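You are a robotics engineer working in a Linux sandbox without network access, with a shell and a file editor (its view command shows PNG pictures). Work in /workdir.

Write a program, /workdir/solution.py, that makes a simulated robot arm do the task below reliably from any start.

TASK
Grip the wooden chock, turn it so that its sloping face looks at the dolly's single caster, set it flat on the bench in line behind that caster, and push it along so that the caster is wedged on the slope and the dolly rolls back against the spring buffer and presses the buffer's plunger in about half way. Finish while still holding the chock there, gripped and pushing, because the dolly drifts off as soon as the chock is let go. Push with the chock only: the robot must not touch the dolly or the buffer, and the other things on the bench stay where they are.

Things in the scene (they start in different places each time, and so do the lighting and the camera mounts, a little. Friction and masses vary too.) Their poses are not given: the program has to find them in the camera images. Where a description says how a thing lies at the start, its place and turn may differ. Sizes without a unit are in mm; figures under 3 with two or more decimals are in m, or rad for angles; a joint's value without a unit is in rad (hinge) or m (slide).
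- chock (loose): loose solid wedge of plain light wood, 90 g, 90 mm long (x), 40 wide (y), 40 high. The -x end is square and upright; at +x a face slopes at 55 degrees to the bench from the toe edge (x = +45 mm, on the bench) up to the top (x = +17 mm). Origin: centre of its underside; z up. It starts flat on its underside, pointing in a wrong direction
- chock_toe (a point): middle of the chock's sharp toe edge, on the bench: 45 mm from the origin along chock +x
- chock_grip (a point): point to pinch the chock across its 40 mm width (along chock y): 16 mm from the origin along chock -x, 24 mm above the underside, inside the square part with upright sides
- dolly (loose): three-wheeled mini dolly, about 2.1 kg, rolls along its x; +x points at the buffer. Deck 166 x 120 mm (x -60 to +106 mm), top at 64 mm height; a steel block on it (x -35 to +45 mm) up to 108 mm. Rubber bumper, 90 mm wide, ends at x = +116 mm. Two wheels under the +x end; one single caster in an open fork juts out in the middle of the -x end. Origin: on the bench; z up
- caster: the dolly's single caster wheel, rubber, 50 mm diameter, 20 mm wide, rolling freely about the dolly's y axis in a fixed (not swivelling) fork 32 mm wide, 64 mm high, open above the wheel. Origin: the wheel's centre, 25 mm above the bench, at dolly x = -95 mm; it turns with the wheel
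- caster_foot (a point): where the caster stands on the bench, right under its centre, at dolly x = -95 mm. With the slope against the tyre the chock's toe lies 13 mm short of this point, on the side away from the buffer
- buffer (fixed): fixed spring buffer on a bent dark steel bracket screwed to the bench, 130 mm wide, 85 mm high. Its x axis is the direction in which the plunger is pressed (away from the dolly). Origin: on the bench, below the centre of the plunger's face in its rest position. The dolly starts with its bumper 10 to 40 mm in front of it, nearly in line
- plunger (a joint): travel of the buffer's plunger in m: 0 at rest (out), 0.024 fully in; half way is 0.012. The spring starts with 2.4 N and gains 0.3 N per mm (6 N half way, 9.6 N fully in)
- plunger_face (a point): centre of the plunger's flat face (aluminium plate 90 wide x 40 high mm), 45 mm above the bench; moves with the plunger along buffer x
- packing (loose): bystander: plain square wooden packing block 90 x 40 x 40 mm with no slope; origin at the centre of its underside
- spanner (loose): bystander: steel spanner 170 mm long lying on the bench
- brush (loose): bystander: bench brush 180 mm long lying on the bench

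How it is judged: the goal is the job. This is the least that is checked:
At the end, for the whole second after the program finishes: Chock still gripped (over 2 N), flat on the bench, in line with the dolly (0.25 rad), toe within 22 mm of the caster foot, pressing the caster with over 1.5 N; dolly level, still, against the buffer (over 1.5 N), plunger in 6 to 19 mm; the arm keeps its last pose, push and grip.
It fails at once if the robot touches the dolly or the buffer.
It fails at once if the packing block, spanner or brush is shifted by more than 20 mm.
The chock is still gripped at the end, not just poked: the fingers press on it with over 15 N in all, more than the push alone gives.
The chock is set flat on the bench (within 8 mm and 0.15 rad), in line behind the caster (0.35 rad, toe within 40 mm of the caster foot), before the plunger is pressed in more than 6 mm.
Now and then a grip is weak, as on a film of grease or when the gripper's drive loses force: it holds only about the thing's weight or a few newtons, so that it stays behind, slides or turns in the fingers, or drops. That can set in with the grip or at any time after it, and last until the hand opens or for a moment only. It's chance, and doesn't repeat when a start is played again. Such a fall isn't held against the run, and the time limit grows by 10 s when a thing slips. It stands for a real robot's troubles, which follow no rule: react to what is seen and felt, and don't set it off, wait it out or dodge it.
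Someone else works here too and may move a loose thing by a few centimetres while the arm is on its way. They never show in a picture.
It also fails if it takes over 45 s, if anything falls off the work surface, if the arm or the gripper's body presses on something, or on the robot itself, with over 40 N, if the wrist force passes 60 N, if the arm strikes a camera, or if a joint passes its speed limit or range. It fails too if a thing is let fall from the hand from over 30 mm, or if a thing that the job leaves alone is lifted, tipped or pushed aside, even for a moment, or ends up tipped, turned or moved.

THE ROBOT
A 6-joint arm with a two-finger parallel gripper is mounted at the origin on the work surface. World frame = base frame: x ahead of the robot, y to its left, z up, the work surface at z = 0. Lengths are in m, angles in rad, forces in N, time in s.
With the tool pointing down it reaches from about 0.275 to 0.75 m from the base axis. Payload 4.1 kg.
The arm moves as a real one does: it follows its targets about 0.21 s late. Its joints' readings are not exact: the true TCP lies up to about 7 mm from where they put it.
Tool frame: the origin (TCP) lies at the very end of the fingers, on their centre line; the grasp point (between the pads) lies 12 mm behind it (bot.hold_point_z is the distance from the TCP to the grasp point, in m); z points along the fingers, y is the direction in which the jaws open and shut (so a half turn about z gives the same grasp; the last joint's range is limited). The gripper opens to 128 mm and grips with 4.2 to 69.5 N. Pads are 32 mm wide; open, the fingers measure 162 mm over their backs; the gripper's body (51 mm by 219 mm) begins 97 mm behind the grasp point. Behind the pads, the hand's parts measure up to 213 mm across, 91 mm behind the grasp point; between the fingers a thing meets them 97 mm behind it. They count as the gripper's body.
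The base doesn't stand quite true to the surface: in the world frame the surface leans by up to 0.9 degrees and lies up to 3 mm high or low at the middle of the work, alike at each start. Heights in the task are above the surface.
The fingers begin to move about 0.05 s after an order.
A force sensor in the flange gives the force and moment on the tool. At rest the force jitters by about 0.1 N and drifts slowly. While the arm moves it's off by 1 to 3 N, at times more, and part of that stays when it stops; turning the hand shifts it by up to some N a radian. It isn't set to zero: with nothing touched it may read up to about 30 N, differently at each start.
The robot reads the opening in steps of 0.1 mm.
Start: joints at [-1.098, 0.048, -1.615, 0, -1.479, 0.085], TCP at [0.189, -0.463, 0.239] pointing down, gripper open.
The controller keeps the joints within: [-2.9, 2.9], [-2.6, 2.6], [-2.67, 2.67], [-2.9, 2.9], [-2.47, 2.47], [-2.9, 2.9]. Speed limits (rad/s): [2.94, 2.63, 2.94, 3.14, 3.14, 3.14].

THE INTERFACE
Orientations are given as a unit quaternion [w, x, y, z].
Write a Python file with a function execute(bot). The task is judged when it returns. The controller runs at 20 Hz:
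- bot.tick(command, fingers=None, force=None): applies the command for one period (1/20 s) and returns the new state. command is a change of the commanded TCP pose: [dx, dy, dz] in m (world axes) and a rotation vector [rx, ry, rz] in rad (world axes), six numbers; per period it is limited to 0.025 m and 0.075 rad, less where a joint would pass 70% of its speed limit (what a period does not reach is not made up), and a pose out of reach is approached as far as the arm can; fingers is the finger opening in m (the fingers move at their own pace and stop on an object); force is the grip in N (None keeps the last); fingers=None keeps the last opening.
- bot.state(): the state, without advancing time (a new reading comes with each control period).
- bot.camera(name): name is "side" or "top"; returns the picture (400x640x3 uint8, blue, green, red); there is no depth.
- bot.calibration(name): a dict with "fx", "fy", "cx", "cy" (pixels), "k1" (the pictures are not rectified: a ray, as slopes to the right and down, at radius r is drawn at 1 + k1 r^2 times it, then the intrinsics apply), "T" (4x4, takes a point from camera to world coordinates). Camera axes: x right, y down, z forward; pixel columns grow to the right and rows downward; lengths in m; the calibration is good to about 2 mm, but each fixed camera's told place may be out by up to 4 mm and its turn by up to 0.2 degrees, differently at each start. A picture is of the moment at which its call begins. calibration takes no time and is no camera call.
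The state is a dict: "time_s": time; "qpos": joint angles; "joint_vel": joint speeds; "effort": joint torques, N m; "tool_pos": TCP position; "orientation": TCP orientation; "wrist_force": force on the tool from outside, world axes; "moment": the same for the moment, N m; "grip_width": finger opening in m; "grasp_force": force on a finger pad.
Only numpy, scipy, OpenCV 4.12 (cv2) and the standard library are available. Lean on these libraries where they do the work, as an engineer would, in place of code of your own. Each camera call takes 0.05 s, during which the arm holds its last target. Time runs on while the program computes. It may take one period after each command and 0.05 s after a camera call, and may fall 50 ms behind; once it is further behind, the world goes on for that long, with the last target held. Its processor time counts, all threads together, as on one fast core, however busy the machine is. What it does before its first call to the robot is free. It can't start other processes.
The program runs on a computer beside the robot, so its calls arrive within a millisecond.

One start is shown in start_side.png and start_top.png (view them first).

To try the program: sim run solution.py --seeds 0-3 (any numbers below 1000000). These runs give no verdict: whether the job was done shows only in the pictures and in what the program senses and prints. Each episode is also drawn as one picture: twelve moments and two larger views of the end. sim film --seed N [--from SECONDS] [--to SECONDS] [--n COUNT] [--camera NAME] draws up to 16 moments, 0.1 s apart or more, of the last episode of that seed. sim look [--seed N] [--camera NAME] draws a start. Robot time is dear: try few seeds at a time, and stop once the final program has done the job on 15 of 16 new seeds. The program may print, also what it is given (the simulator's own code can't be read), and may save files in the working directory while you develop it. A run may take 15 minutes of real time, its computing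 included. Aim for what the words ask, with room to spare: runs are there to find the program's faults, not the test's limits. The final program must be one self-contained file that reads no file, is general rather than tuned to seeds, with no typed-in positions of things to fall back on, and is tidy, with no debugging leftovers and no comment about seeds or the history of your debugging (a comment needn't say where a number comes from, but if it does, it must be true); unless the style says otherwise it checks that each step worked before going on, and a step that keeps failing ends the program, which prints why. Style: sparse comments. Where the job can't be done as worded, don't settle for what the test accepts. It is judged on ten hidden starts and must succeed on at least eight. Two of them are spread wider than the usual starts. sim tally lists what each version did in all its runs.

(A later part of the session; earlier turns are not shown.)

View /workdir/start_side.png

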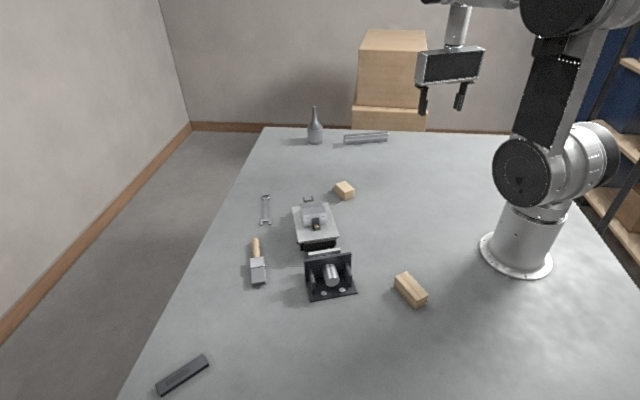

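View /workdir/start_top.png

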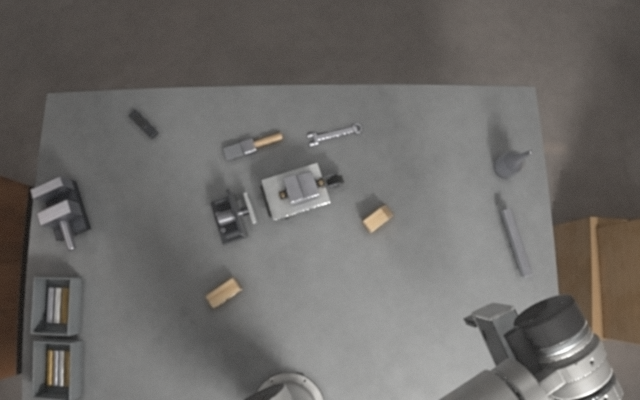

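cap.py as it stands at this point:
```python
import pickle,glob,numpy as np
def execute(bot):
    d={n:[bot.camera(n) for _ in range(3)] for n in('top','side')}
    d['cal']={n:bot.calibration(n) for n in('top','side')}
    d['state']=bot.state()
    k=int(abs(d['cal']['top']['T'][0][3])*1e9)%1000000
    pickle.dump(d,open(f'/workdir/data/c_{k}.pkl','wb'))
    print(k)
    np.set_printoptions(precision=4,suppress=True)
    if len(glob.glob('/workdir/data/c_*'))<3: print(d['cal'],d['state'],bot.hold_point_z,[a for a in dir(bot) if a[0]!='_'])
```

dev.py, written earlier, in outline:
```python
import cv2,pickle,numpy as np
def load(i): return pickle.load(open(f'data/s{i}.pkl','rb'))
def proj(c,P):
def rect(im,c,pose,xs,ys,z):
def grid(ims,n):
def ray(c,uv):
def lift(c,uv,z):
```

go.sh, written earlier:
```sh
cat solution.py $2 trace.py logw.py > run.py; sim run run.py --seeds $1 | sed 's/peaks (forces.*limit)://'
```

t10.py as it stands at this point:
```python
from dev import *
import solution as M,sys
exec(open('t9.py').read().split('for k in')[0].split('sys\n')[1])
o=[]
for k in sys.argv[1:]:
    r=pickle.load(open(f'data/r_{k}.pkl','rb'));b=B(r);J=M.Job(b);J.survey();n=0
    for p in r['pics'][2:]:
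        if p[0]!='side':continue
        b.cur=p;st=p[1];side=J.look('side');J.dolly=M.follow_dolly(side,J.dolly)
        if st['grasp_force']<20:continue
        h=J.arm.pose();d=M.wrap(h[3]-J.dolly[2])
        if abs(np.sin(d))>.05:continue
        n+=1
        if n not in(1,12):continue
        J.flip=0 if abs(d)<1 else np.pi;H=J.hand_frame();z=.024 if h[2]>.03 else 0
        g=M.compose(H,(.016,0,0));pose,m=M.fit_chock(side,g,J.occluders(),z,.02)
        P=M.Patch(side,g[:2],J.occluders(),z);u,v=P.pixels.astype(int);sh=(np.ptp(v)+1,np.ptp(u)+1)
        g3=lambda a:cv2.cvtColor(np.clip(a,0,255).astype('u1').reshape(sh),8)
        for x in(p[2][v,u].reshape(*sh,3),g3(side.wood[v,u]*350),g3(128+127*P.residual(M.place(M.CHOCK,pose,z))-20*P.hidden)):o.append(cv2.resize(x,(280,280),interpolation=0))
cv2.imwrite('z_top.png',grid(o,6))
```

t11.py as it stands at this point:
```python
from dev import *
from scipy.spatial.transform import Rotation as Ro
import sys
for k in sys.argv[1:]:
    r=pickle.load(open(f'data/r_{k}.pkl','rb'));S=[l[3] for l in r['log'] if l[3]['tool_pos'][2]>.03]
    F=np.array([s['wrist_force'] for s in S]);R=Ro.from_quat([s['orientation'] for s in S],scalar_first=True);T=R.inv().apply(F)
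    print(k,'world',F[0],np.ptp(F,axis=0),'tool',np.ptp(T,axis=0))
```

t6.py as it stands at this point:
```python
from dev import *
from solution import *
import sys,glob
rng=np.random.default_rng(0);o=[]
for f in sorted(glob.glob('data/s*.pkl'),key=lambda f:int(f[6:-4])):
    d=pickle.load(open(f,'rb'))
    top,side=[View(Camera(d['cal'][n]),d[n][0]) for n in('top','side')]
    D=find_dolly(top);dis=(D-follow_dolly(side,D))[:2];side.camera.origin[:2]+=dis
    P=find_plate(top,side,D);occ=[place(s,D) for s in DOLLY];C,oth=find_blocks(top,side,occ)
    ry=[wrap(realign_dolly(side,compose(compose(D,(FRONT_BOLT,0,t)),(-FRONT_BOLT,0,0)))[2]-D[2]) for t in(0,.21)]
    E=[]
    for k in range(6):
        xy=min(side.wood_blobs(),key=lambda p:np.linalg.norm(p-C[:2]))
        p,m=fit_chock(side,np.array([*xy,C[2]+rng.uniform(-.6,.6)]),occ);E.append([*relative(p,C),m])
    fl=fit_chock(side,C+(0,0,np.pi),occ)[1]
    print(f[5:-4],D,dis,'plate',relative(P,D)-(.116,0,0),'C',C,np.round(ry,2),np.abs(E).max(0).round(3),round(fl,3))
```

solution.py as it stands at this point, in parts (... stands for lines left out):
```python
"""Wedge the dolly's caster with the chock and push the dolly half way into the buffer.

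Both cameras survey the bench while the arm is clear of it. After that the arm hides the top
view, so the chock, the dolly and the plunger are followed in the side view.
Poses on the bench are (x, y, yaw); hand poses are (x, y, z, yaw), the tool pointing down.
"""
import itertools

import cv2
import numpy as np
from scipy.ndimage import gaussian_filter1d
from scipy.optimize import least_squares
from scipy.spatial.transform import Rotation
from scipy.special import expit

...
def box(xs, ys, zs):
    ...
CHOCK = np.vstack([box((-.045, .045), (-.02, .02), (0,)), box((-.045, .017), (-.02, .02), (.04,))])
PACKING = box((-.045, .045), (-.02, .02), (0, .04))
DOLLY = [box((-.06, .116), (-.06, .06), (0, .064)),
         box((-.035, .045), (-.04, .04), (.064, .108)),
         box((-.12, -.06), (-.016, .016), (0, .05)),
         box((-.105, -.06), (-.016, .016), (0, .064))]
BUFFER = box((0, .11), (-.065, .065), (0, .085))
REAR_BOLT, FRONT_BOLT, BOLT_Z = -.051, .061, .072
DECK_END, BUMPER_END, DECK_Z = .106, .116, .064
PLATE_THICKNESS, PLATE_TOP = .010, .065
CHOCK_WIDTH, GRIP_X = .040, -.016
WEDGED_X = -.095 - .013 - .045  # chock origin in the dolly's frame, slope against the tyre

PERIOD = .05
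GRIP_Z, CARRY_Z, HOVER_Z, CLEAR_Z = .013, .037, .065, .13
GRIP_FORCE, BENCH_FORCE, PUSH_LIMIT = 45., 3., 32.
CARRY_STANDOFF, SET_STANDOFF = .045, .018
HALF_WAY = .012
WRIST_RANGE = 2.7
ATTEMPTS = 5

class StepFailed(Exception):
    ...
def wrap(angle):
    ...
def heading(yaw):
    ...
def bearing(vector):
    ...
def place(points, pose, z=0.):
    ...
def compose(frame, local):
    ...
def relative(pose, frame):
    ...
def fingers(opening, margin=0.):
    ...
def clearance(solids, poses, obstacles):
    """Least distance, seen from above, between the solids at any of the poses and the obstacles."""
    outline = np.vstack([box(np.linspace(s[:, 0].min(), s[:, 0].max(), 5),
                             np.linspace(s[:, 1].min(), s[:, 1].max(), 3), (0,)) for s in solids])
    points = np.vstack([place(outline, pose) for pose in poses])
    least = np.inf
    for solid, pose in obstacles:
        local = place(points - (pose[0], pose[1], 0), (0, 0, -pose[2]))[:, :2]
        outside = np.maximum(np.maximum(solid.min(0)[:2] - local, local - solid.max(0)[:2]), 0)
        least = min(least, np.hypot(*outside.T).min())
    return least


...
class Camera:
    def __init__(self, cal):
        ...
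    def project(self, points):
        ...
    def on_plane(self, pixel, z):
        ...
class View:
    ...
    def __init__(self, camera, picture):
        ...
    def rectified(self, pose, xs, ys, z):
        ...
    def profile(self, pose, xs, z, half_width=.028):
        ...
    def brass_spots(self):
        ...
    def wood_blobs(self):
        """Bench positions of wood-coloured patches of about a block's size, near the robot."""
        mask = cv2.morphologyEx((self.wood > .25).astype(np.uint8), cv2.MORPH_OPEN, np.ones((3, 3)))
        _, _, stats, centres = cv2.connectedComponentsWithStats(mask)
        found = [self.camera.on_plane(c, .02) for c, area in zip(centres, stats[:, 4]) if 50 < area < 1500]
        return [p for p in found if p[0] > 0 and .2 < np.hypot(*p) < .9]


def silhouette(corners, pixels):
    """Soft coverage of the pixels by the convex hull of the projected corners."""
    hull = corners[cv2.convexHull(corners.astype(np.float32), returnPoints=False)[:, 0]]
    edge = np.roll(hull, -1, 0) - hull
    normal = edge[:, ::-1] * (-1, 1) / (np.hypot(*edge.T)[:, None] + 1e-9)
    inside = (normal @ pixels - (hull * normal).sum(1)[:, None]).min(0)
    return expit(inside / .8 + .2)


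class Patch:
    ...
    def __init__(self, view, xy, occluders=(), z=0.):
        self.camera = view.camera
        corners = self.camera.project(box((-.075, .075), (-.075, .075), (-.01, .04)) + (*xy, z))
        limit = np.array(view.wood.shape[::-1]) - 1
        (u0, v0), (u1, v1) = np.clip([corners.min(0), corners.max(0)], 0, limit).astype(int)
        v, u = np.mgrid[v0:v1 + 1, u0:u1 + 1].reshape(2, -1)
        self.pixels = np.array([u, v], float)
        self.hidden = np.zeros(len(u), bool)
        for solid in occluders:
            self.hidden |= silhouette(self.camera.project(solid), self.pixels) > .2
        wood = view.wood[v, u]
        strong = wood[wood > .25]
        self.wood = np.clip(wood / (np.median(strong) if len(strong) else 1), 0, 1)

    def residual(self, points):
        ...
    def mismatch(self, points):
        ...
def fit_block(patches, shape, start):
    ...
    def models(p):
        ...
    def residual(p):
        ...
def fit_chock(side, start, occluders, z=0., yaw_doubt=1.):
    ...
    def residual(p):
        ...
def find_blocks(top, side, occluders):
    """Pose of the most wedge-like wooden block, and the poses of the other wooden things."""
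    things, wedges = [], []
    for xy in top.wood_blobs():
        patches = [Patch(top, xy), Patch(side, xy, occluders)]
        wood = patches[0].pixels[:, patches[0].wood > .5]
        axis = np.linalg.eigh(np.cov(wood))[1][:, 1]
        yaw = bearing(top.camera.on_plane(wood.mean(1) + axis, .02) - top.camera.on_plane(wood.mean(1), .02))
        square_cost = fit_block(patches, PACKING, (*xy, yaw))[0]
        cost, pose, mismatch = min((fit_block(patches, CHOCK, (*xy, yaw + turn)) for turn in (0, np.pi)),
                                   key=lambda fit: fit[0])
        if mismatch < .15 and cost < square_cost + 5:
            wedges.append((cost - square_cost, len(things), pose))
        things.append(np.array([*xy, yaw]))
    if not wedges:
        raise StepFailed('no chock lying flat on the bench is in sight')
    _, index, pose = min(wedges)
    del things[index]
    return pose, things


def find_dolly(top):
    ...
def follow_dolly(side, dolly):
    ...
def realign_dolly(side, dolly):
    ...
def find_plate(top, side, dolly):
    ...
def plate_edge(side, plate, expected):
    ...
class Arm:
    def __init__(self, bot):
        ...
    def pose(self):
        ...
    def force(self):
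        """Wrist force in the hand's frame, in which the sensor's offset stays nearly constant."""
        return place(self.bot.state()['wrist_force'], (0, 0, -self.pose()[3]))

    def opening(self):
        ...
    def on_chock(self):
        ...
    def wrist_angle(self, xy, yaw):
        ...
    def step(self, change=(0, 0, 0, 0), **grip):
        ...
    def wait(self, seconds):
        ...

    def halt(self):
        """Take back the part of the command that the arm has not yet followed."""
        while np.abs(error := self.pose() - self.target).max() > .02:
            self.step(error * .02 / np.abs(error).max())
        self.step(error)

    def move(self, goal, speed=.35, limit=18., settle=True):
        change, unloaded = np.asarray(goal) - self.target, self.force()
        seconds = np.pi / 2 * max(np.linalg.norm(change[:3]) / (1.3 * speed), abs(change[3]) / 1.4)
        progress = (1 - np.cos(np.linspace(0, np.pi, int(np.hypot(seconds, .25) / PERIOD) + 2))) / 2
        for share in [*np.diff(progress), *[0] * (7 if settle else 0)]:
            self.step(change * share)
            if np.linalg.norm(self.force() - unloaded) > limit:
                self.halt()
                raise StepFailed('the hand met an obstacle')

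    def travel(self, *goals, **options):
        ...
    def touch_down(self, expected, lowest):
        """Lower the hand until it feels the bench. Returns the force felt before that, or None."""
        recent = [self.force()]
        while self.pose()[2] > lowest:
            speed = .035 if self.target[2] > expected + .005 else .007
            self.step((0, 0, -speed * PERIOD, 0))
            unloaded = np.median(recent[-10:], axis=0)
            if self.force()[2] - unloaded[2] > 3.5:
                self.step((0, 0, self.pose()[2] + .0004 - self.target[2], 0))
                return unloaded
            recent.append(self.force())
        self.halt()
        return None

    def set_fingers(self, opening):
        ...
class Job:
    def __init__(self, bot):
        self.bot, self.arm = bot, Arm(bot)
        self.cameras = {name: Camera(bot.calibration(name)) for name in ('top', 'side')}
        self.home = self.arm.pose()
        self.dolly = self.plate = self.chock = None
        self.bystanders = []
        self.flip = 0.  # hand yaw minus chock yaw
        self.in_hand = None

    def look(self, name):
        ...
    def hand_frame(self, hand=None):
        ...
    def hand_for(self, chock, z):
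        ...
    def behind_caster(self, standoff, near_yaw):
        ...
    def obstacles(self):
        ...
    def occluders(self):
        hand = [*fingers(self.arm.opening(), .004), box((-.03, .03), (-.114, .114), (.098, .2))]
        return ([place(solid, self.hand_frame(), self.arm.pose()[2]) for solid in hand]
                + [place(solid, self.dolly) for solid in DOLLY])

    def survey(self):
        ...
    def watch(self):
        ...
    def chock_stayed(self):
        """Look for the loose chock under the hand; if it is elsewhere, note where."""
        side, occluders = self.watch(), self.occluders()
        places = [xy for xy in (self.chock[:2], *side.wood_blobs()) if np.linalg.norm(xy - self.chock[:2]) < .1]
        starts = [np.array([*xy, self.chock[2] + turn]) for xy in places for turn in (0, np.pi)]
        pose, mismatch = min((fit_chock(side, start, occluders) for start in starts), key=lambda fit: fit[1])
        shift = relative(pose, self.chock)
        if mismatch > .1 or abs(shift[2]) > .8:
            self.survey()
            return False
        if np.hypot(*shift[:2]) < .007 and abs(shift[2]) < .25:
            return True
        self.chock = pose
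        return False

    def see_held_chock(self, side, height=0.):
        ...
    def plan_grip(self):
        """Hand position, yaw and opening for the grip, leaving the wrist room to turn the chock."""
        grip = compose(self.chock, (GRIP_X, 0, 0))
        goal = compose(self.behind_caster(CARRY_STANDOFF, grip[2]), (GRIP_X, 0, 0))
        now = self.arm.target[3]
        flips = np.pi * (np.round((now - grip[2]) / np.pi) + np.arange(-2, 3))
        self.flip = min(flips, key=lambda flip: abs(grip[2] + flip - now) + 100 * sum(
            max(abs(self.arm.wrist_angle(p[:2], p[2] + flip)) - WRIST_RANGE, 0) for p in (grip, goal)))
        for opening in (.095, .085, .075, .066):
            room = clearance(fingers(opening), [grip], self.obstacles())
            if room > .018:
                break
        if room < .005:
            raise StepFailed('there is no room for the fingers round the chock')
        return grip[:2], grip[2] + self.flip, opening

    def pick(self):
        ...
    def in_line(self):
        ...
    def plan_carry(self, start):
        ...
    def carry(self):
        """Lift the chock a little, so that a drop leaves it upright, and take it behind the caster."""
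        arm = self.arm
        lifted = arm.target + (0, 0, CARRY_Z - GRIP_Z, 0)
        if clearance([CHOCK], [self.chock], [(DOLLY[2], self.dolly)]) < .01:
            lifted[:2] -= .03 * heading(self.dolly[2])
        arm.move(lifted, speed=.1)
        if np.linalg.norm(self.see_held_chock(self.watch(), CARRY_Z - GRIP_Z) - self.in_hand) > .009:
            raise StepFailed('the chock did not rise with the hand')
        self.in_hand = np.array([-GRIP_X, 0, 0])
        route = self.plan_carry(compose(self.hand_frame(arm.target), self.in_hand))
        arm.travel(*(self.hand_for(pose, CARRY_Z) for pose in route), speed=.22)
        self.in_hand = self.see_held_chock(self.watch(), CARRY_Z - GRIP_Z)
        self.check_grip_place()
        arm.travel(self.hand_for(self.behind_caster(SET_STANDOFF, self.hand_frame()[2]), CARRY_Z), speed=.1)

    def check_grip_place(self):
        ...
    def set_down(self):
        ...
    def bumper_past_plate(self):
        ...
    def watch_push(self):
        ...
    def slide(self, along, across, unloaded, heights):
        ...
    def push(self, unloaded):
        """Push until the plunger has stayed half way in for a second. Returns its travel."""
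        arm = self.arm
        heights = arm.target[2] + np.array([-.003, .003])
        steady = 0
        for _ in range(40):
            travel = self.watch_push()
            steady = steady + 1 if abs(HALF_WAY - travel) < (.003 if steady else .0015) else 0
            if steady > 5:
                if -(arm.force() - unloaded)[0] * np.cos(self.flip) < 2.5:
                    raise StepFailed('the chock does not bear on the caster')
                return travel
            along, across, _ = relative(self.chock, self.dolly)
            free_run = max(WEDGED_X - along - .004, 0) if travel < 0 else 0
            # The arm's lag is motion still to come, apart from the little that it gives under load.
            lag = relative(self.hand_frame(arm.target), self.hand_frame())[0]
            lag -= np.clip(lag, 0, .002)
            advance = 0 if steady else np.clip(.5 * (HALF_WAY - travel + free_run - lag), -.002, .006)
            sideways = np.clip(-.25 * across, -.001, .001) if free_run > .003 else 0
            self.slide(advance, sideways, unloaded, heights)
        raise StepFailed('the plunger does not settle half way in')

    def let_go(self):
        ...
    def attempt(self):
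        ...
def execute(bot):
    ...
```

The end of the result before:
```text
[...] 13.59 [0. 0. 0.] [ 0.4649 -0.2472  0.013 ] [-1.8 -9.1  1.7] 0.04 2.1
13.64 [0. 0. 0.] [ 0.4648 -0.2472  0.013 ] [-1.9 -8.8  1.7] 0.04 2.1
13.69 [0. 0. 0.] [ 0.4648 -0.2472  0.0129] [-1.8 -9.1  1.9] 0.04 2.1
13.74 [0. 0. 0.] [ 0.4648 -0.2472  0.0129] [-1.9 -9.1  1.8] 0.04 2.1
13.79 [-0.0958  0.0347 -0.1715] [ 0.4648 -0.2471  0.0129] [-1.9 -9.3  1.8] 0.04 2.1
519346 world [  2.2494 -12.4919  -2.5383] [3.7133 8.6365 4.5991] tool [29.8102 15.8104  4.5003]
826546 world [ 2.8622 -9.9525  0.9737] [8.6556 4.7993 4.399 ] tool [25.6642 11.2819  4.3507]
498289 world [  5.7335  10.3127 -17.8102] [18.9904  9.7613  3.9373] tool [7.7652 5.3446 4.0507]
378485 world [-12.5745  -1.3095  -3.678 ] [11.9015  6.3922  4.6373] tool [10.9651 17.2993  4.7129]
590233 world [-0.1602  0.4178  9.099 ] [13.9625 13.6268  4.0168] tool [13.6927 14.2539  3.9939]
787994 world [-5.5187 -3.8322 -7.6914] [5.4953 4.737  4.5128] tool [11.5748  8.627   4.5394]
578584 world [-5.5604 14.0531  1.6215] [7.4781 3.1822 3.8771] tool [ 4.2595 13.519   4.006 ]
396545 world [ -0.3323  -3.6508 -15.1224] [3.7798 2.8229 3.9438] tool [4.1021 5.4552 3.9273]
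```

```bash
cd /workdir; python3 - <<'E'
s=open('solution.py').read()
s=s.replace('''        """Wrist force in the hand's frame, in which the sensor's offset stays nearly constant."""
        return place(self.bot.state()['wrist_force'], (0, 0, -self.pose()[3]))
''','''        return np.array(self.bot.state()['wrist_force'])
''')
s=s.replace('''limit=18., settle=True):
        change, unloaded = np.asarray(goal) - self.target, self.force()
''','''limit=12., settle=True):
        """Move in a straight line. The force sensor drifts on the way, so only a quick rise is a contact."""
        change, recent = np.asarray(goal) - self.target, deque([self.force()], maxlen=8)
''')
s=s.replace('''            if np.linalg.norm(self.force() - unloaded) > limit:''','''            recent.append(self.force())
            if np.linalg.norm(recent[-1] - recent[0]) > limit:''')
s=s.replace("import itertools\n","import itertools\nfrom collections import deque\n")
s=s.replace("-(arm.force() - unloaded)[0] * np.cos(self.flip) < 2.5","(unloaded - arm.force())[:2] @ heading(self.dolly[2]) < 2.5")
open('solution.py','w').write(s)
E
sh go.sh 10-17
```

```text
seed 10: ran (27.81 s, 0.16 s of it while the program computed)
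   {'wrist_N': 6.53, 'joint_speed': 0.62}
  printed:
    0.3 survey D [0.633  0.0703 1.3251] C [ 0.4561 -0.1769  0.9809] gap 0.0239
    2.5 chock_stayed True [ 0.4561 -0.1769  0.9809]
    4.6 pick [ 0.0135 -0.0062  0.    ]
    attempt 1 failed at 6.6 s: the chock is not where the hand should hold it
    9.7 chock_stayed True [ 0.5833 -0.1222  1.3231]
    10.5 chock_stayed True [ 0.5833 -0.1222  1.3231]
    attempt 2 failed at 12.6 s: the chock is not where the hand should hold it
    14.3 chock_stayed True [ 0.5834 -0.1223  1.323 ]
    15.1 chock_stayed True [ 0.5834 -0.1223  1.323 ]
    attempt 3 failed at 17.2 s: the chock is not where the hand should hold it
    18.9 chock_stayed True [ 0.5835 -0.1223  1.323 ]
    19.7 chock_stayed True [ 0.5835 -0.1223  1.323 ]
    attempt 4 failed at 21.8 s: the chock is not where the hand should hold it
    23.5 chock_stayed True [ 0.5836 -0.1225  1.323 ]
    24.3 chock_stayed True [ 0.5836 -0.1225  1.323 ]
    attempt 5 failed at 26.4 s: the chock is not where the hand should hold it
    giving up: too many failed attempts
    log 402994 t 26.4083
seed 11: ran (25.22 s, 0.12 s of it while the program computed)
   {'wrist_N': 5.97, 'joint_speed': 0.29}
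  printed:
    0.2 survey D [0.4805 0.011  1.5903] C [ 0.5943 -0.352  -2.3497] gap 0.0336
    3.3 chock_stayed True [ 0.5943 -0.352  -2.3497]
    attempt 1 failed at 5.4 s: the chock is not where the hand should hold it
    7.1 chock_stayed True [ 0.5945 -0.3521 -2.3496]
    7.9 chock_stayed True [ 0.5945 -0.3521 -2.3496]
    attempt 2 failed at 10.0 s: the chock is not where the hand should hold it
    11.7 chock_stayed True [ 0.5946 -0.3522 -2.3495]
    12.5 chock_stayed True [ 0.5946 -0.3522 -2.3495]
    attempt 3 failed at 14.6 s: the chock is not where the hand should hold it
    16.3 chock_stayed True [ 0.5947 -0.3523 -2.3495]
    17.1 chock_stayed True [ 0.5947 -0.3523 -2.3495]
    attempt 4 failed at 19.2 s: the chock is not where the hand should hold it
    20.9 chock_stayed True [ 0.5948 -0.3524 -2.3495]
    21.7 chock_stayed True [ 0.5948 -0.3524 -2.3495]
    attempt 5 failed at 23.8 s: the chock is not where the hand should hold it
    giving up: too many failed attempts
    log 800183 t 23.8167
seed 12: ran (15.14 s, 0.14 s of it while the program computed)
   {'wrist_N': 15.18, 'joint_speed': 0.49}
  printed:
    0.2 survey D [0.4376 0.1668 1.5967] C [ 0.6664 -0.215  -2.9725] gap 0.0294
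    3.0 chock_stayed True [ 0.6664 -0.215  -2.9725]
    5.1 pick [ 0.0167 -0.0093  0.    ]
    8.9 carry [ 0.0326 -0.0049  0.    ]
    10.3 set_down [ 0.0286 -0.0045  0.    ] z 0.0156 [-0.175  -0.      0.0072]
    13.7 push rel [-0.1534  0.0009  0.0068] inhand [ 0.0291 -0.003   0.0075] bolt-travel 0.0124 dF [  1.7649 -10.048    3.2252] z 0.0156 maxmis 0.047
    done: holding the chock with the plunger in by 12.8 mm
    log 223774 t 13.7417
seed 13: ran (20.0 s, 0.15 s of it while the program computed)
   {'wrist_N': 14.15, 'joint_speed': 0.5}; upsets: ['chock was moved 32 mm at 1.5 s']
  printed:
    0.2 survey D [ 0.5649 -0.0524  1.4087] C [ 0.6083 -0.2085  0.9996] gap 0.0364
    2.8 chock_stayed False [ 0.5909 -0.2312  1.0377]
    3.5 chock_stayed True [ 0.5909 -0.2312  1.0377]
    5.5 pick [ 0.0115 -0.004   0.    ]
    attempt 1 failed at 5.6 s: the grip failed (40 mm, 5 N)
    7.3 chock_stayed True [ 0.5921 -0.2371  1.0379]
    8.1 chock_stayed True [ 0.5921 -0.2371  1.0379]
    10.2 pick [ 0.0158 -0.0026  0.    ]
    13.2 carry [ 0.0225 -0.0047  0.    ]
    14.8 set_down [ 0.0208 -0.0048  0.    ] z 0.0137 [-0.1729 -0.0003  0.0006]
    18.6 push rel [-0.1528 -0.0006 -0.0002] inhand [ 0.0177 -0.0052  0.0007] bolt-travel 0.0119 dF [ -0.0794 -11.46     2.3706] z 0.0139 maxmis 0.020
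    done: holding the chock with the plunger in by 12.5 mm
    log 16183 t 18.6
seed 14: ran (21.07 s, 0.17 s of it while the program computed)
   {'wrist_N': 10.81, 'joint_speed': 0.43}
  printed:
    0.3 survey D [0.6569 0.0093 1.4199] C [ 0.627  -0.2399 -3.085 ] gap 0.0203
    2.9 chock_stayed True [ 0.627  -0.2399 -3.085 ]
    4.9 pick [ 0.0166 -0.0041  0.    ]
    attempt 1 failed at 5.6 s: the grip failed (40 mm, 14 N)
    8.2 chock_stayed True [ 0.6276 -0.2363 -3.085 ]
    8.9 chock_stayed True [ 0.6276 -0.2363 -3.085 ]
    10.9 pick [ 0.0179 -0.0049  0.    ]
    14.8 carry [ 0.0319 -0.0033  0.    ]
    16.4 set_down [ 0.032  -0.0038  0.    ] z 0.0136 [-0.1707 -0.0006  0.0015]
    19.7 push rel [-0.1517  0.0002 -0.    ] inhand [ 0.0318 -0.0037  0.0006] bolt-travel 0.0117 dF [-2.6818 -9.8133  1.3325] z 0.0135 maxmis 0.043
    done: holding the chock with the plunger in by 11.8 mm
    log 63640 t 19.6667
seed 15: ran (15.07 s, 0.12 s of it while the program computed)
   {'wrist_N': 12.07, 'joint_speed': 0.4}
  printed:
    0.2 survey D [0.6341 0.0451 1.523 ] C [ 0.6076 -0.2439  5.9559] gap 0.0215
    2.7 chock_stayed True [ 0.6076 -0.2439  5.9559]
    4.8 pick [0.017  0.0003 0.    ]
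    8.8 carry [ 0.0278 -0.0034  0.    ]
    10.4 set_down [ 0.0247 -0.0034  0.    ] z 0.0134 [-0.1744 -0.0002  0.0003]
    13.7 push rel [-0.1572 -0.0006 -0.0011] inhand [ 0.0218 -0.0035 -0.0002] bolt-travel 0.0130 dF [  0.8287 -12.268    2.6558] z 0.0142 maxmis 0.037
    done: holding the chock with the plunger in by 11.9 mm
    log 10336 t 13.675
seed 16: ran (16.07 s, 0.17 s of it while the program computed)
   {'wrist_N': 11.92, 'joint_speed': 0.48}; upsets: ['chock was moved 20 mm at 1.3 s']
  printed:
    0.3 survey D [0.675  0.1222 1.9833] C [ 0.5305 -0.3682 -2.8796] gap 0.0206
    2.7 chock_stayed False [ 0.5492 -0.3729 -2.8108]
    3.5 chock_stayed True [ 0.5492 -0.3729 -2.8108]
    5.5 pick [0.017  0.0051 0.    ]
    9.4 carry [ 0.023  -0.0041  0.    ]
    11.2 set_down [ 0.0214 -0.0035  0.    ] z 0.0119 [-0.1726  0.0006  0.0038]
    14.7 push rel [-0.1526  0.0006  0.0012] inhand [ 0.0162 -0.0028  0.0019] bolt-travel 0.0111 dF [  3.0398 -11.8658   2.6951] z 0.0124 maxmis 0.047
    done: holding the chock with the plunger in by 11.5 mm
    log 38363 t 14.6667
seed 17: ran (14.14 s, 0.14 s of it while the program computed)
   {'wrist_N': 13.07, 'joint_speed': 0.57}
  printed:
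    0.2 survey D [0.5169 0.0269 1.7149] C [ 0.5294 -0.24    0.985 ] gap 0.0334
    2.5 chock_stayed True [ 0.5294 -0.24    0.985 ]
    4.6 pick [ 0.0127 -0.0035  0.    ]
    7.4 carry [ 0.0189 -0.0023  0.    ]
    9.1 set_down [ 0.0171 -0.001   0.    ] z 0.0130 [-0.1729  0.0012  0.001 ]
    12.7 push rel [-0.1551  0.0001  0.0011] inhand [ 0.0162 -0.0005  0.0012] bolt-travel 0.0122 dF [  0.8018 -13.2262   3.6495] z 0.0137 maxmis 0.027
    done: holding the chock with the plunger in by 12.7 mm
    log 710982 t 12.7417
seed 10 drawn, picture: /workdir/pics/film_32_10.png
seed 11 drawn, picture: /workdir/pics/film_32_11.png
seed 12 drawn, picture: /workdir/pics/film_32_12.png
seed 13 drawn, picture: /workdir/pics/film_32_13.png
seed 14 drawn, picture: /workdir/pics/film_32_14.png
seed 15 drawn, picture: /workdir/pics/film_32_15.png
seed 16 drawn, picture: /workdir/pics/film_32_16.png
seed 17 drawn, picture: /workdir/pics/film_32_17.png
8 run
```

```bash
cd /workdir; sed -e 's/if abs(np.sin(d))>.05:continue/pass/' -e 's/if n not in(1,12)/if n not in(1,3)/' -e 's/J.flip=0 if abs(d)<1 else np.pi/J.flip=0 if abs(M.wrap(h[3]-J.chock[2]))<1.5 else np.pi/' -e 's/P=M.Patch/print(k,m);P=M.Patch/' t10.py > t12.py; python3 t12.py 402994 800183
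```

View /workdir/z_top.png

```text
402994 0.027396726065476294
402994 1.4982105878271306
800183 0.1707702123765305
800183 0.1711073640509131
```

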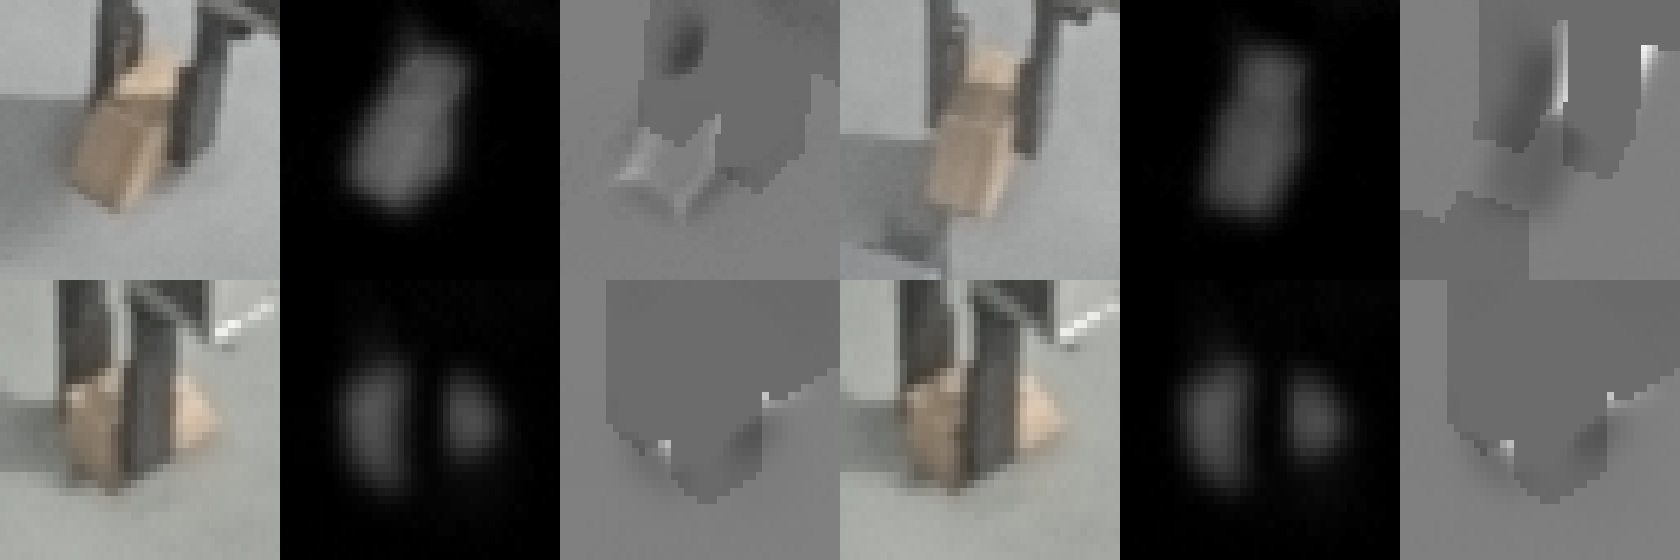

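```bash
cd /workdir; python3 - <<'E'
s=open('solution.py').read()
s=s.replace('''        strong = wood[wood > .25]
        self.wood = np.clip(wood / (np.median(strong) if len(strong) else 1), 0, 1)
''','''        strong = wood[wood > max(.55 * np.quantile(wood, .97), WOOD_LEVEL / 2)]
        self.wood = np.clip(wood / max(np.median(strong) if len(strong) else 0, WOOD_LEVEL), 0, 1)
''')
s=s.replace("(self.wood > .25)","(self.wood > WOOD_LEVEL)")
s=s.replace("\nPERIOD = .05","WOOD_LEVEL = .14  # least (red - blue) / brightness that passes for wood\n\nPERIOD = .05")
open('solution.py','w').write(s)
E
sed -i 's/range(3)/range(1)/; /if len(glob/d' cap.py; sim run cap.py --seeds 100-129 >/dev/null; i=100; for f in data/c_*; do mv $f data/s$i.pkl; i=$((i+1)); done
python3 - <<'E'
import pickle
for i,k in enumerate('223774 16183 63640 10336 38363 710982'.split()):
    r=pickle.load(open(f'data/r_{k}.pkl','rb'));pickle.dump(dict(cal=r['cal'],top=[r['pics'][0][2]],side=[r['pics'][1][2]]),open(f'data/s{12+i}.pkl','wb'))
E
cat > t6.py <<'E'
from dev import *
from solution import *
import solution,glob
np.set_printoptions(precision=3,linewidth=220)
rng=np.random.default_rng(0);o=[];fb=solution.fit_block;L=[]
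def g(*a):r=fb(*a);L.append(r);return r
solution.fit_block=g
for f in sorted(glob.glob('data/s*.pkl'),key=lambda f:int(f[6:-4])):
  try:
    d=pickle.load(open(f,'rb'));L.clear()
    top,side=[View(Camera(d['cal'][n]),d[n][0]) for n in('top','side')]
    D=find_dolly(top);dis=(D-follow_dolly(side,D))[:2];side.camera.origin[:2]+=dis
    P=find_plate(top,side,D);occ=[place(s,D) for s in DOLLY];C,oth=find_blocks(top,side,occ)
    B=sorted((min(b[0],c[0])-a[0],abs(b[0]-c[0]),min(b[2],c[2])) for a,b,c in zip(L[::3],L[1::3],L[2::3]) if min(b[2],c[2])<.2)
    E=[]
    for k in range(4):
        xy=min(side.wood_blobs(),key=lambda p:np.linalg.norm(p-C[:2]))
        p,m=fit_chock(side,np.array([*xy,C[2]+rng.uniform(-.6,.6)]),occ);E.append([*relative(p,C),m])
    lv=[v.wood[tuple(v.camera.project((*C[:2],.02)).round().astype(int)[::-1])] for v in(top,side)]
    bs=[min(v.brass_spots(),key=lambda s:np.linalg.norm(s[0]-compose(D,(x,0,0))[:2]))[1] for v,x in((top,-.051),(top,.061),(side,.061))]
    print(f[5:-4],(dis*1e3).round(),'pl',(relative(P,D)-(.116,0,0))[::2],'B',np.round(B[0],2),[round(float(b[0])) for b in B[1:]],np.abs(E).max(0),'wood',np.round(lv,2),'bolts',np.round(bs))
    im=rect(d['top'][0],dict(d['cal']['top']),(.55,-.08,np.pi/2),np.arange(-.42,.42,.003),np.arange(.3,-.3,-.003),.04)
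    px=lambda p:np.c_[(p[:,1]+.5)/.003,(p[:,0]-.25)/.003].astype('i4')
    for pts in(place(np.array([[0,0,0],[.08,0,0]]),C),place(np.array([[-.095,0,0],[.116,0,0]]),D),place(np.array([[0,-.045,0],[0,.045,0]]),P)):cv2.polylines(im,[px(pts)],False,(0,0,255))
    o.append(im)
  except StepFailed as e:print(f,e)
cv2.imwrite('z_top.png',grid(o,7))
E
python3 t6.py; cp z_top.png z_side.png; python3 t12.py 402994 800183
```

View /workdir/z_side.png

```text
s0 [ 6. -3.] pl [ 0.013 -0.025] B [-18.95  18.49   0.03] [5] [0.    0.    0.065 0.018] wood [0.43 0.31] bolts [29. 12. 13.]
s1 [-2.  2.] pl [0.029 0.05 ] B [ 0.93 18.83  0.04] [16] [0.001 0.    0.458 0.332] wood [0.41 0.32] bolts [16. 24. 12.]
s2 [-1. -4.] pl [0.021 0.025] B [ 1.03 16.84  0.04] [13] [0.005 0.001 0.476 0.285] wood [0.43 0.33] bolts [22. 25. 26.]
s3 [ 1. -2.] pl [0.036 0.025] B [-14.5   13.94   0.05] [9] [0.004 0.004 0.029 0.019] wood [0.41 0.3 ] bolts [23. 17. 13.]
s4 [-2. -5.] pl [0.019 0.025] B [-19.42  16.67   0.04] [9] [0.001 0.001 0.03  0.024] wood [0.43 0.28] bolts [22. 13. 14.]
s5 [-0. -2.] pl [0.038 0.025] B [-9.7  12.28  0.03] [14] [0.003 0.001 0.026 0.024] wood [0.36 0.28] bolts [25. 26. 24.]
s6 [-1. -4.] pl [0.009 0.   ] B [-5.68 17.74  0.02] [16] [0.001 0.003 0.018 0.018] wood [0.37 0.3 ] bolts [18. 12. 16.]
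s7 [-3. -3.] pl [0.03 0.  ] B [-17.36  18.05   0.03] [5] [0.002 0.003 0.128 0.045] wood [0.41 0.28] bolts [26. 25. 11.]
s8 [2. 4.] pl [0.014 0.025] B [-20.5   18.32   0.03] [3] [0.005 0.004 0.068 0.025] wood [0.44 0.29] bolts [25. 14. 11.]
s9 [ 4. -7.] pl [0.017 0.   ] B [-2.67 12.26  0.04] [12] [0.005 0.001 0.007 0.025] wood [0.38 0.28] bolts [25. 19. 19.]
s10 [ 3. -9.] pl [ 0.024 -0.025] B [-1.64 10.94  0.04] [8] [0.    0.003 0.002 0.019] wood [0.41 0.3 ] bolts [23. 14. 11.]
s11 [-8.  2.] pl [0.034 0.025] B [-12.    15.01   0.04] [12] [0.001 0.003 0.012 0.03 ] wood [0.41 0.28] bolts [16. 21. 15.]
s12 [-0.  2.] pl [0.029 0.025] B [-5.83 16.88  0.02] [7] [0.004 0.005 0.068 0.023] wood [0.43 0.3 ] bolts [20. 24. 26.]
s13 [4. 0.] pl [0.036 0.05 ] B [-3.93 12.58  0.02] [10] [0.    0.    0.013 0.014] wood [0.42 0.31] bolts [20. 20. 19.]
s14 [-3.  2.] pl [0.02 0.  ] B [-5.85 16.83  0.02] [7] [0.    0.001 0.009 0.019] wood [0.35 0.31] bolts [24. 24. 13.]
s15 [ 3. -3.] pl [0.021 0.   ] B [-25.87  22.88   0.04] [11] [0.002 0.    0.044 0.017] wood [0.35 0.29] bolts [20. 21. 20.]
s16 [-4. -1.] pl [0.021 0.   ] B [-11.6   15.22   0.02] [9] [0.    0.002 0.029 0.021] wood [0.4  0.32] bolts [19. 24. 21.]
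s17 [-5.  8.] pl [0.033 0.   ] B [-4.21 12.17  0.03] [5] [0.    0.    0.018 0.017] wood [0.39 0.3 ] bolts [24. 21. 22.]
s100 [ 1. -3.] pl [0.023 0.   ] B [-16.37  17.05   0.03] [11] [0.001 0.002 0.11  0.024] wood [0.41 0.27] bolts [31. 17. 13.]
s101 [2. 1.] pl [0.025 0.05 ] B [-1.6  10.9   0.03] [7] [0.002 0.001 0.57  0.392] wood [0.35 0.3 ] bolts [23. 17. 16.]
s102 [-2. -6.] pl [ 0.031 -0.025] B [-19.88  16.29   0.02] [8] [0.    0.001 0.061 0.021] wood [0.42 0.32] bolts [27. 21. 16.]
s103 [12. -3.] pl [0.019 0.   ] B [-9.61 11.9   0.02] [11] [0.    0.002 0.017 0.019] wood [0.42 0.34] bolts [24. 15. 28.]
s104 [-12.  10.] pl [0.033 0.   ] B [-0.15 19.03  0.02] [9] [0.007 0.006 0.004 0.02 ] wood [0.36 0.27] bolts [24. 19. 18.]
s105 [2. 8.] pl [0.039 0.025] B [-0.32 15.24  0.03] [5] [0.001 0.002 0.011 0.019] wood [0.45 0.33] bolts [19. 14. 18.]
s106 [-0. -4.] pl [ 0.034 -0.025] B [-0.53 16.59  0.03] [12] [0.001 0.003 0.016 0.019] wood [0.38 0.29] bolts [12. 11. 14.]
s107 [1. 4.] pl [0.015 0.   ] B [-5.06 16.79  0.02] [7] [0.    0.005 0.015 0.018] wood [0.37 0.27] bolts [25. 22. 12.]
s108 [-1.  1.] pl [0.029 0.025] B [-8.93 14.54  0.02] [5] [0.002 0.004 0.057 0.023] wood [0.41 0.32] bolts [21. 16. 13.]
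s109 [9. 7.] pl [0.028 0.025] B [ 0.09 14.3   0.03] [6] [0.001 0.001 0.036 0.025] wood [0.41 0.34] bolts [22. 14. 19.]
s110 [ 1. -1.] pl [ 0.035 -0.025] B [-2.05 14.31  0.03] [12] [0.001 0.002 0.025 0.018] wood [0.36 0.27] bolts [15. 15. 13.]
s111 [-3. -3.] pl [0.011 0.025] B [-12.45  12.3    0.03] [8] [0.005 0.004 0.246 0.071] wood [0.46 0.32] bolts [20. 17. 19.]
s112 [-0. -7.] pl [0.022 0.025] B [-3.36 24.63  0.02] [4] [0.002 0.001 0.017 0.016] wood [0.36 0.3 ] bolts [25. 17. 16.]
s113 [3. 6.] pl [0.033 0.025] B [-15.75  15.2    0.03] [9] [0.003 0.004 0.004 0.021] wood [0.4  0.26] bolts [33. 28. 21.]
s114 [-0.  4.] pl [0.039 0.025] B [-22.    18.35   0.03] [5] [0.002 0.003 0.08  0.024] wood [0.39 0.27] bolts [25. 16. 10.]
s115 [-1.  1.] pl [0.029 0.   ] B [-12.3   15.24   0.02] [11] [0.    0.004 0.024 0.016] wood [0.39 0.3 ] bolts [22. 17. 20.]
s116 [-2. -6.] pl [ 0.011 -0.025] B [-8.75 13.93  0.02] [11] [0.003 0.001 0.017 0.02 ] wood [0.34 0.3 ] bolts [24. 11. 19.]
s117 [ 2. -6.] pl [0.015 0.025] B [-0.94  8.98  0.02] [16] [0.004 0.001 0.009 0.022] wood [0.34 0.32] bolts [22. 14. 13.]
s118 [-3.  1.] pl [0.024 0.   ] B [-9.76 16.02  0.03] [9] [0.    0.001 0.038 0.019] wood [0.31 0.26] bolts [21. 16. 23.]
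s119 [-3.  5.] pl [0.015 0.025] B [-20.2   17.89   0.05] [6] [0.003 0.004 0.059 0.02 ] wood [0.35 0.29] bolts [20. 14. 15.]
s120 [3. 2.] pl [0.012 0.   ] B [-16.45  13.45   0.04] [23] [0.003 0.005 0.046 0.023] wood [0.4  0.32] bolts [23. 22. 13.]
s121 [  0. -10.] pl [0.021 0.   ] B [-15.94  14.3    0.02] [9] [0.    0.001 0.061 0.02 ] wood [0.37 0.34] bolts [26. 24. 24.]
s122 [ -8. -10.] pl [0.02 0.  ] B [-11.87  11.5    0.03] [7] [0.    0.002 0.043 0.022] wood [0.37 0.28] bolts [20. 16. 16.]
s123 [  2. -10.] pl [ 0.024 -0.025] B [-21.49  16.89   0.03] [11] [0.004 0.003 0.086 0.032] wood [0.43 0.34] bolts [20. 11. 20.]
s124 [-4. -7.] pl [ 0.016 -0.025] B [-15.46  15.85   0.05] [7] [0.004 0.005 0.23  0.078] wood [0.41 0.29] bolts [27. 19. 14.]
s125 [2. 8.] pl [0.019 0.   ] B [-4.33 16.74  0.02] [8] [0.001 0.004 0.046 0.021] wood [0.39 0.26] bolts [21. 14. 13.]
s126 [-1. -5.] pl [ 0.035 -0.025] B [-6.2  16.23  0.02] [2] [0.    0.003 0.011 0.021] wood [0.39 0.3 ] bolts [28. 20. 15.]
s127 [2. 5.] pl [0.03 0.  ] B [-5.76 16.41  0.03] [11] [0.    0.    0.033 0.022] wood [0.39 0.3 ] bolts [18. 16. 25.]
s128 [-1. -5.] pl [0.021 0.   ] B [-10.68  16.01   0.05] [11] [0.002 0.001 0.046 0.027] wood [0.42 0.29] bolts [25. 23. 16.]
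s129 [-2.  2.] pl [ 0.023 -0.025] B [-0.21 15.43  0.03] [7] [0.002 0.002 0.016 0.018] wood [0.43 0.29] bolts [17. 12. 20.]
402994 0.03160794949089101
402994 0.01862403925715773
800183 0.07170922309997363
800183 0.07268481278068763
```

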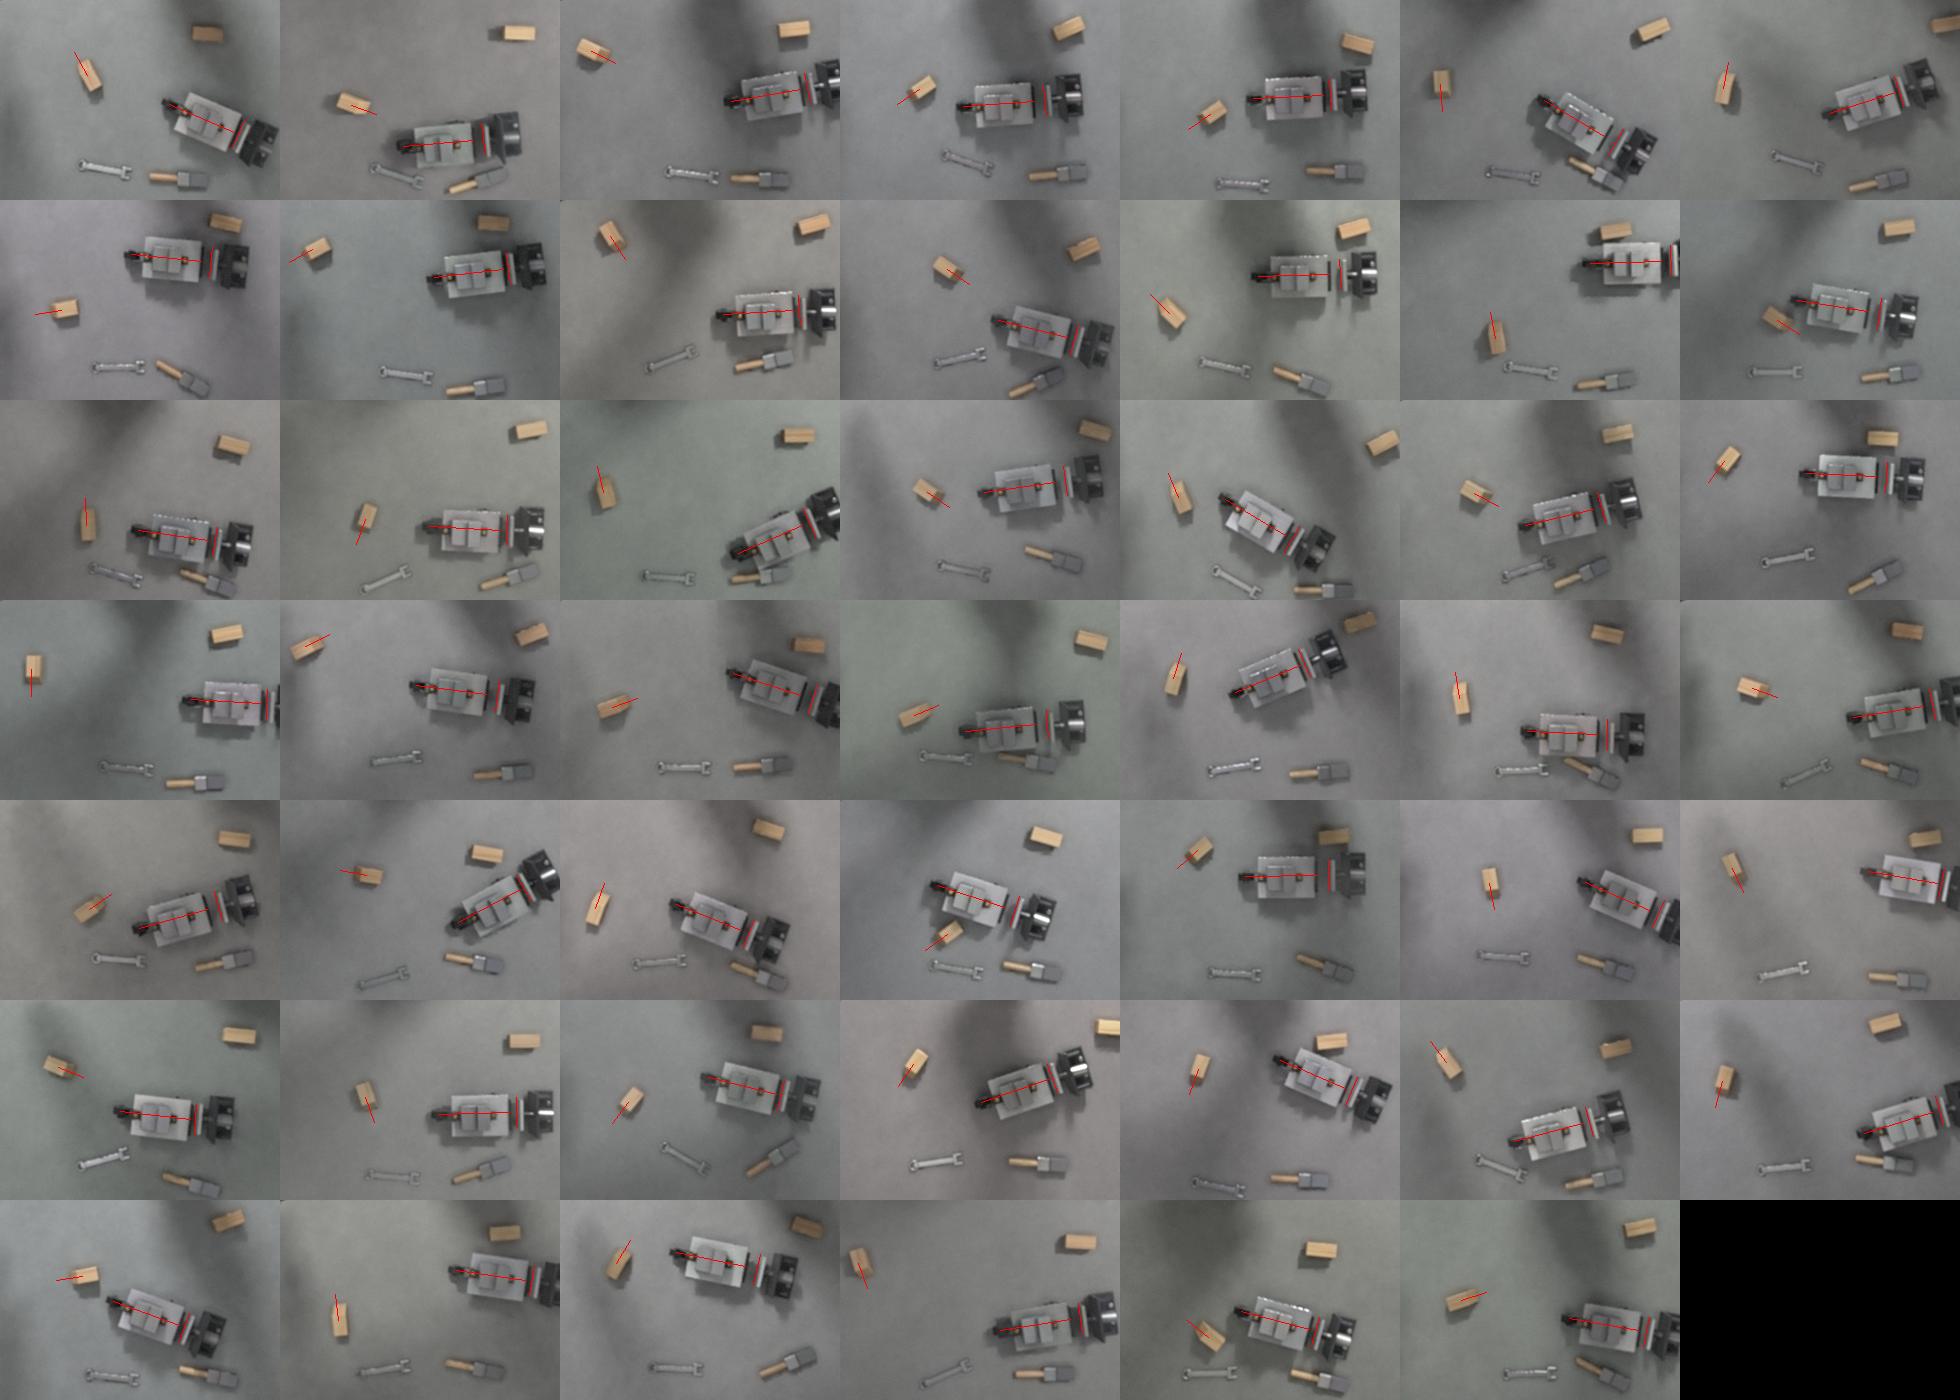

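```bash
cd /workdir; cat > t13.py <<'E'
from dev import *
from solution import *
import solution,glob,scipy
print(scipy.__version__)
S=[]
for f in sorted(glob.glob('data/s*.pkl'),key=lambda f:int(f[6:-4])):
    d=pickle.load(open(f,'rb'))
    top,side=[View(Camera(d['cal'][n]),d[n][0]) for n in('top','side')]
    D=find_dolly(top);side.camera.origin[:2]+=(D-follow_dolly(side,D))[:2];occ=[place(s,D) for s in DOLLY]
    C,oth=find_blocks(top,side,occ);Pk=[p for p in oth if .25<p[0]<.45 and p[1]<.45][0];S.append((top,side,occ,C,Pk))
top,side,occ,C,_=S[1]
for dy in np.arange(-.6,.7,.2):
    p=Patch(side,C[:2],occ);print(round(dy,1),round((p.residual(place(CHOCK,C+(0,0,dy)))**2).sum()),fit_chock(side,C+(0,0,dy),occ))
R=Patch.residual
def mk(par):
    def res(self,points):
        sg,off=par[0 if self.camera.origin[2]>1 else 1]
        corners=self.camera.project(points);pixels=self.pixels
        hull = corners[cv2.convexHull(corners.astype(np.float32), returnPoints=False)[:, 0]]
        edge = np.roll(hull, -1, 0) - hull
        normal = edge[:, ::-1] * (-1, 1) / (np.hypot(*edge.T)[:, None] + 1e-9)
        e=expit(((normal @ pixels - (hull * normal).sum(1)[:, None]).min(0)+off)/sg)-self.wood
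        return np.where(self.hidden,np.minimum(e,0),e)
    return res
for par in([(.8,.16)]*2,[(.8,0)]*2,[(.8,-.2)]*2,[(1,0)]*2,[(1,-.2)]*2,[(.8,.16),(.8,-.2)],[(.8,-.2),(.8,.16)],[(.8,-.4)]*2):
    Patch.residual=mk(par);M=[]
    for top,side,occ,C,Pk in S:
        m=[]
        for q in(C,Pk):
            ps=[Patch(top,q[:2]),Patch(side,q[:2],occ)];a,b=[fit_block(ps,CHOCK,q+(0,0,t))[0] for t in(0,np.pi)];c=fit_block(ps,PACKING,q)[0];m+=[min(a,b)-c,b-a,min(a,b,c)]
        M.append(m)
    M=np.array(M);print(par,'chock max',M[:,0].max().round(1),'pack min',M[:,3].min().round(1),'pair min',(M[:,3]-M[:,0]).min().round(1),'flip min',M[:,1].min().round(1),M[:,[2,5]].mean(0))
E
python3 t13.py
for i in $(seq 100 129); do sim look --seed $i --camera top; done | tail -2
```

```text
1.16.1
-0.6 47 (array([ 0.5656, -0.2844,  1.1579]), np.float64(0.03245918617325787))
-0.4 29 (array([ 0.5656, -0.2844,  1.159 ]), np.float64(0.032453074589716434))
-0.2 13 (array([ 0.5656, -0.2844,  1.1593]), np.float64(0.03245324182033911))
0.0 8 (array([ 0.5655, -0.2844,  1.1635]), np.float64(0.032470338887440095))
0.2 25 (array([ 0.5655, -0.2844,  1.1641]), np.float64(0.032475974993167366))
0.4 64 (array([ 0.5655, -0.2844,  1.165 ]), np.float64(0.03247921233746689))
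0.6 74 (array([ 0.565 , -0.2849,  1.6684]), np.float64(0.33175553385999923))
[(0.8, 0.16), (0.8, 0.16)] chock max 1.0 pack min 2.2 pair min 5.2 flip min 9.0 [ 7.8815 14.9934]
[(0.8, 0), (0.8, 0)] chock max 1.6 pack min 3.9 pair min 6.5 flip min 9.8 [ 8.9347 15.9273]
[(0.8, -0.2), (0.8, -0.2)] chock max 2.4 pack min 6.0 pair min 7.9 flip min 7.5 [11.1553 18.2092]
[(1, 0), (1, 0)] chock max 1.4 pack min 3.8 pair min 6.1 flip min 9.3 [ 6.8496 12.625 ]
[(1, -0.2), (1, -0.2)] chock max 2.1 pack min 5.7 pair min 7.3 flip min 7.1 [ 8.8543 14.7289]
[(0.8, 0.16), (0.8, -0.2)] chock max 1.5 pack min 2.4 pair min 4.9 flip min 8.9 [ 8.4388 15.1985]
[(0.8, -0.2), (0.8, 0.16)] chock max 1.8 pack min 5.8 pair min 8.0 flip min 10.1 [10.6237 18.0121]
[(0.8, -0.4), (0.8, -0.4)] chock max 3.2 pack min 8.0 pair min 8.3 flip min 4.9 [14.311  21.6941]
picture: /workdir/pics/look_29.png
picture: /workdir/pics/look_30.png
```

```bash
cd /workdir; python3 - <<'E'
s=open('solution.py').read()
s=s.replace("expit(inside / .8 + .2)","expit(inside / .85)").replace("square_cost + 5","square_cost + 4")
s=s.replace("for turn in (0, np.pi)]\n        pose","for turn in (0, -.5, .5, np.pi)]\n        pose")
s=s.replace("GRIP_Z, CARRY_Z, HOVER_Z, CLEAR_Z = .013, .037, .065, .13","GRIP_Z, HIGH_GRIP_Z, HOVER_Z, CLEAR_Z, LIFT = .013, .022, .065, .13, .024")
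a=s.index("class Job")
h,j=s[:a],s[a:]
j=j.replace("CARRY_Z - GRIP_Z","LIFT").replace("CARRY_Z","self.grip_z + LIFT")
import re
j=re.sub(r"\bGRIP_Z\b","self.grip_z",j)
j=j.replace("        self.in_hand = None\n","        self.grip_z = GRIP_Z\n        self.in_hand = None\n")
j=j.replace("        for opening in (.095","""        over_block = clearance([HAND_BODY], [grip], [(STEEL_BLOCK, self.dolly)]) < .015
        self.grip_z = HIGH_GRIP_Z if over_block else GRIP_Z
        for opening in (.095""")
j=j.replace("box((-.03, .03), (-.114, .114), (.098, .2))","HAND_BODY").replace("DOLLY[2]","CASTER")
a=h.index("DOLLY = [");b=h.index("BUFFER =")
h=h[:a]+'''DECK = box((-.06, .116), (-.06, .06), (0, .064))
STEEL_BLOCK = box((-.035, .045), (-.04, .04), (.064, .108))
CASTER = box((-.12, -.06), (-.016, .016), (0, .05))
FORK = box((-.105, -.06), (-.016, .016), (0, .064))
DOLLY = (DECK, STEEL_BLOCK, CASTER, FORK)
HAND_BODY = box((-.03, .03), (-.114, .114), (.098, .2))
'''+h[b:]
h=h.replace("s[:, 1].max(), 3)","s[:, 1].max(), 7)")
open('solution.py','w').write(h+j)
E
python3 - <<'E'
from dev import *
for k in(113,124,128,111):
  t=load(k)['top'][0];best=[]
  for i in range(1,31):
    im=cv2.imread(f'pics/look_{i}.png')
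    best.append((np.abs(cv2.resize(im,(640,400)).astype(int)-t).mean(),99+i,im.shape))
  print(k,min(best))
E
```

```text
113 (np.float64(0.0), 123, (400, 640, 3))
124 (np.float64(0.0), 111, (400, 640, 3))
128 (np.float64(0.0), 114, (400, 640, 3))
111 (np.float64(0.0), 106, (400, 640, 3))
```

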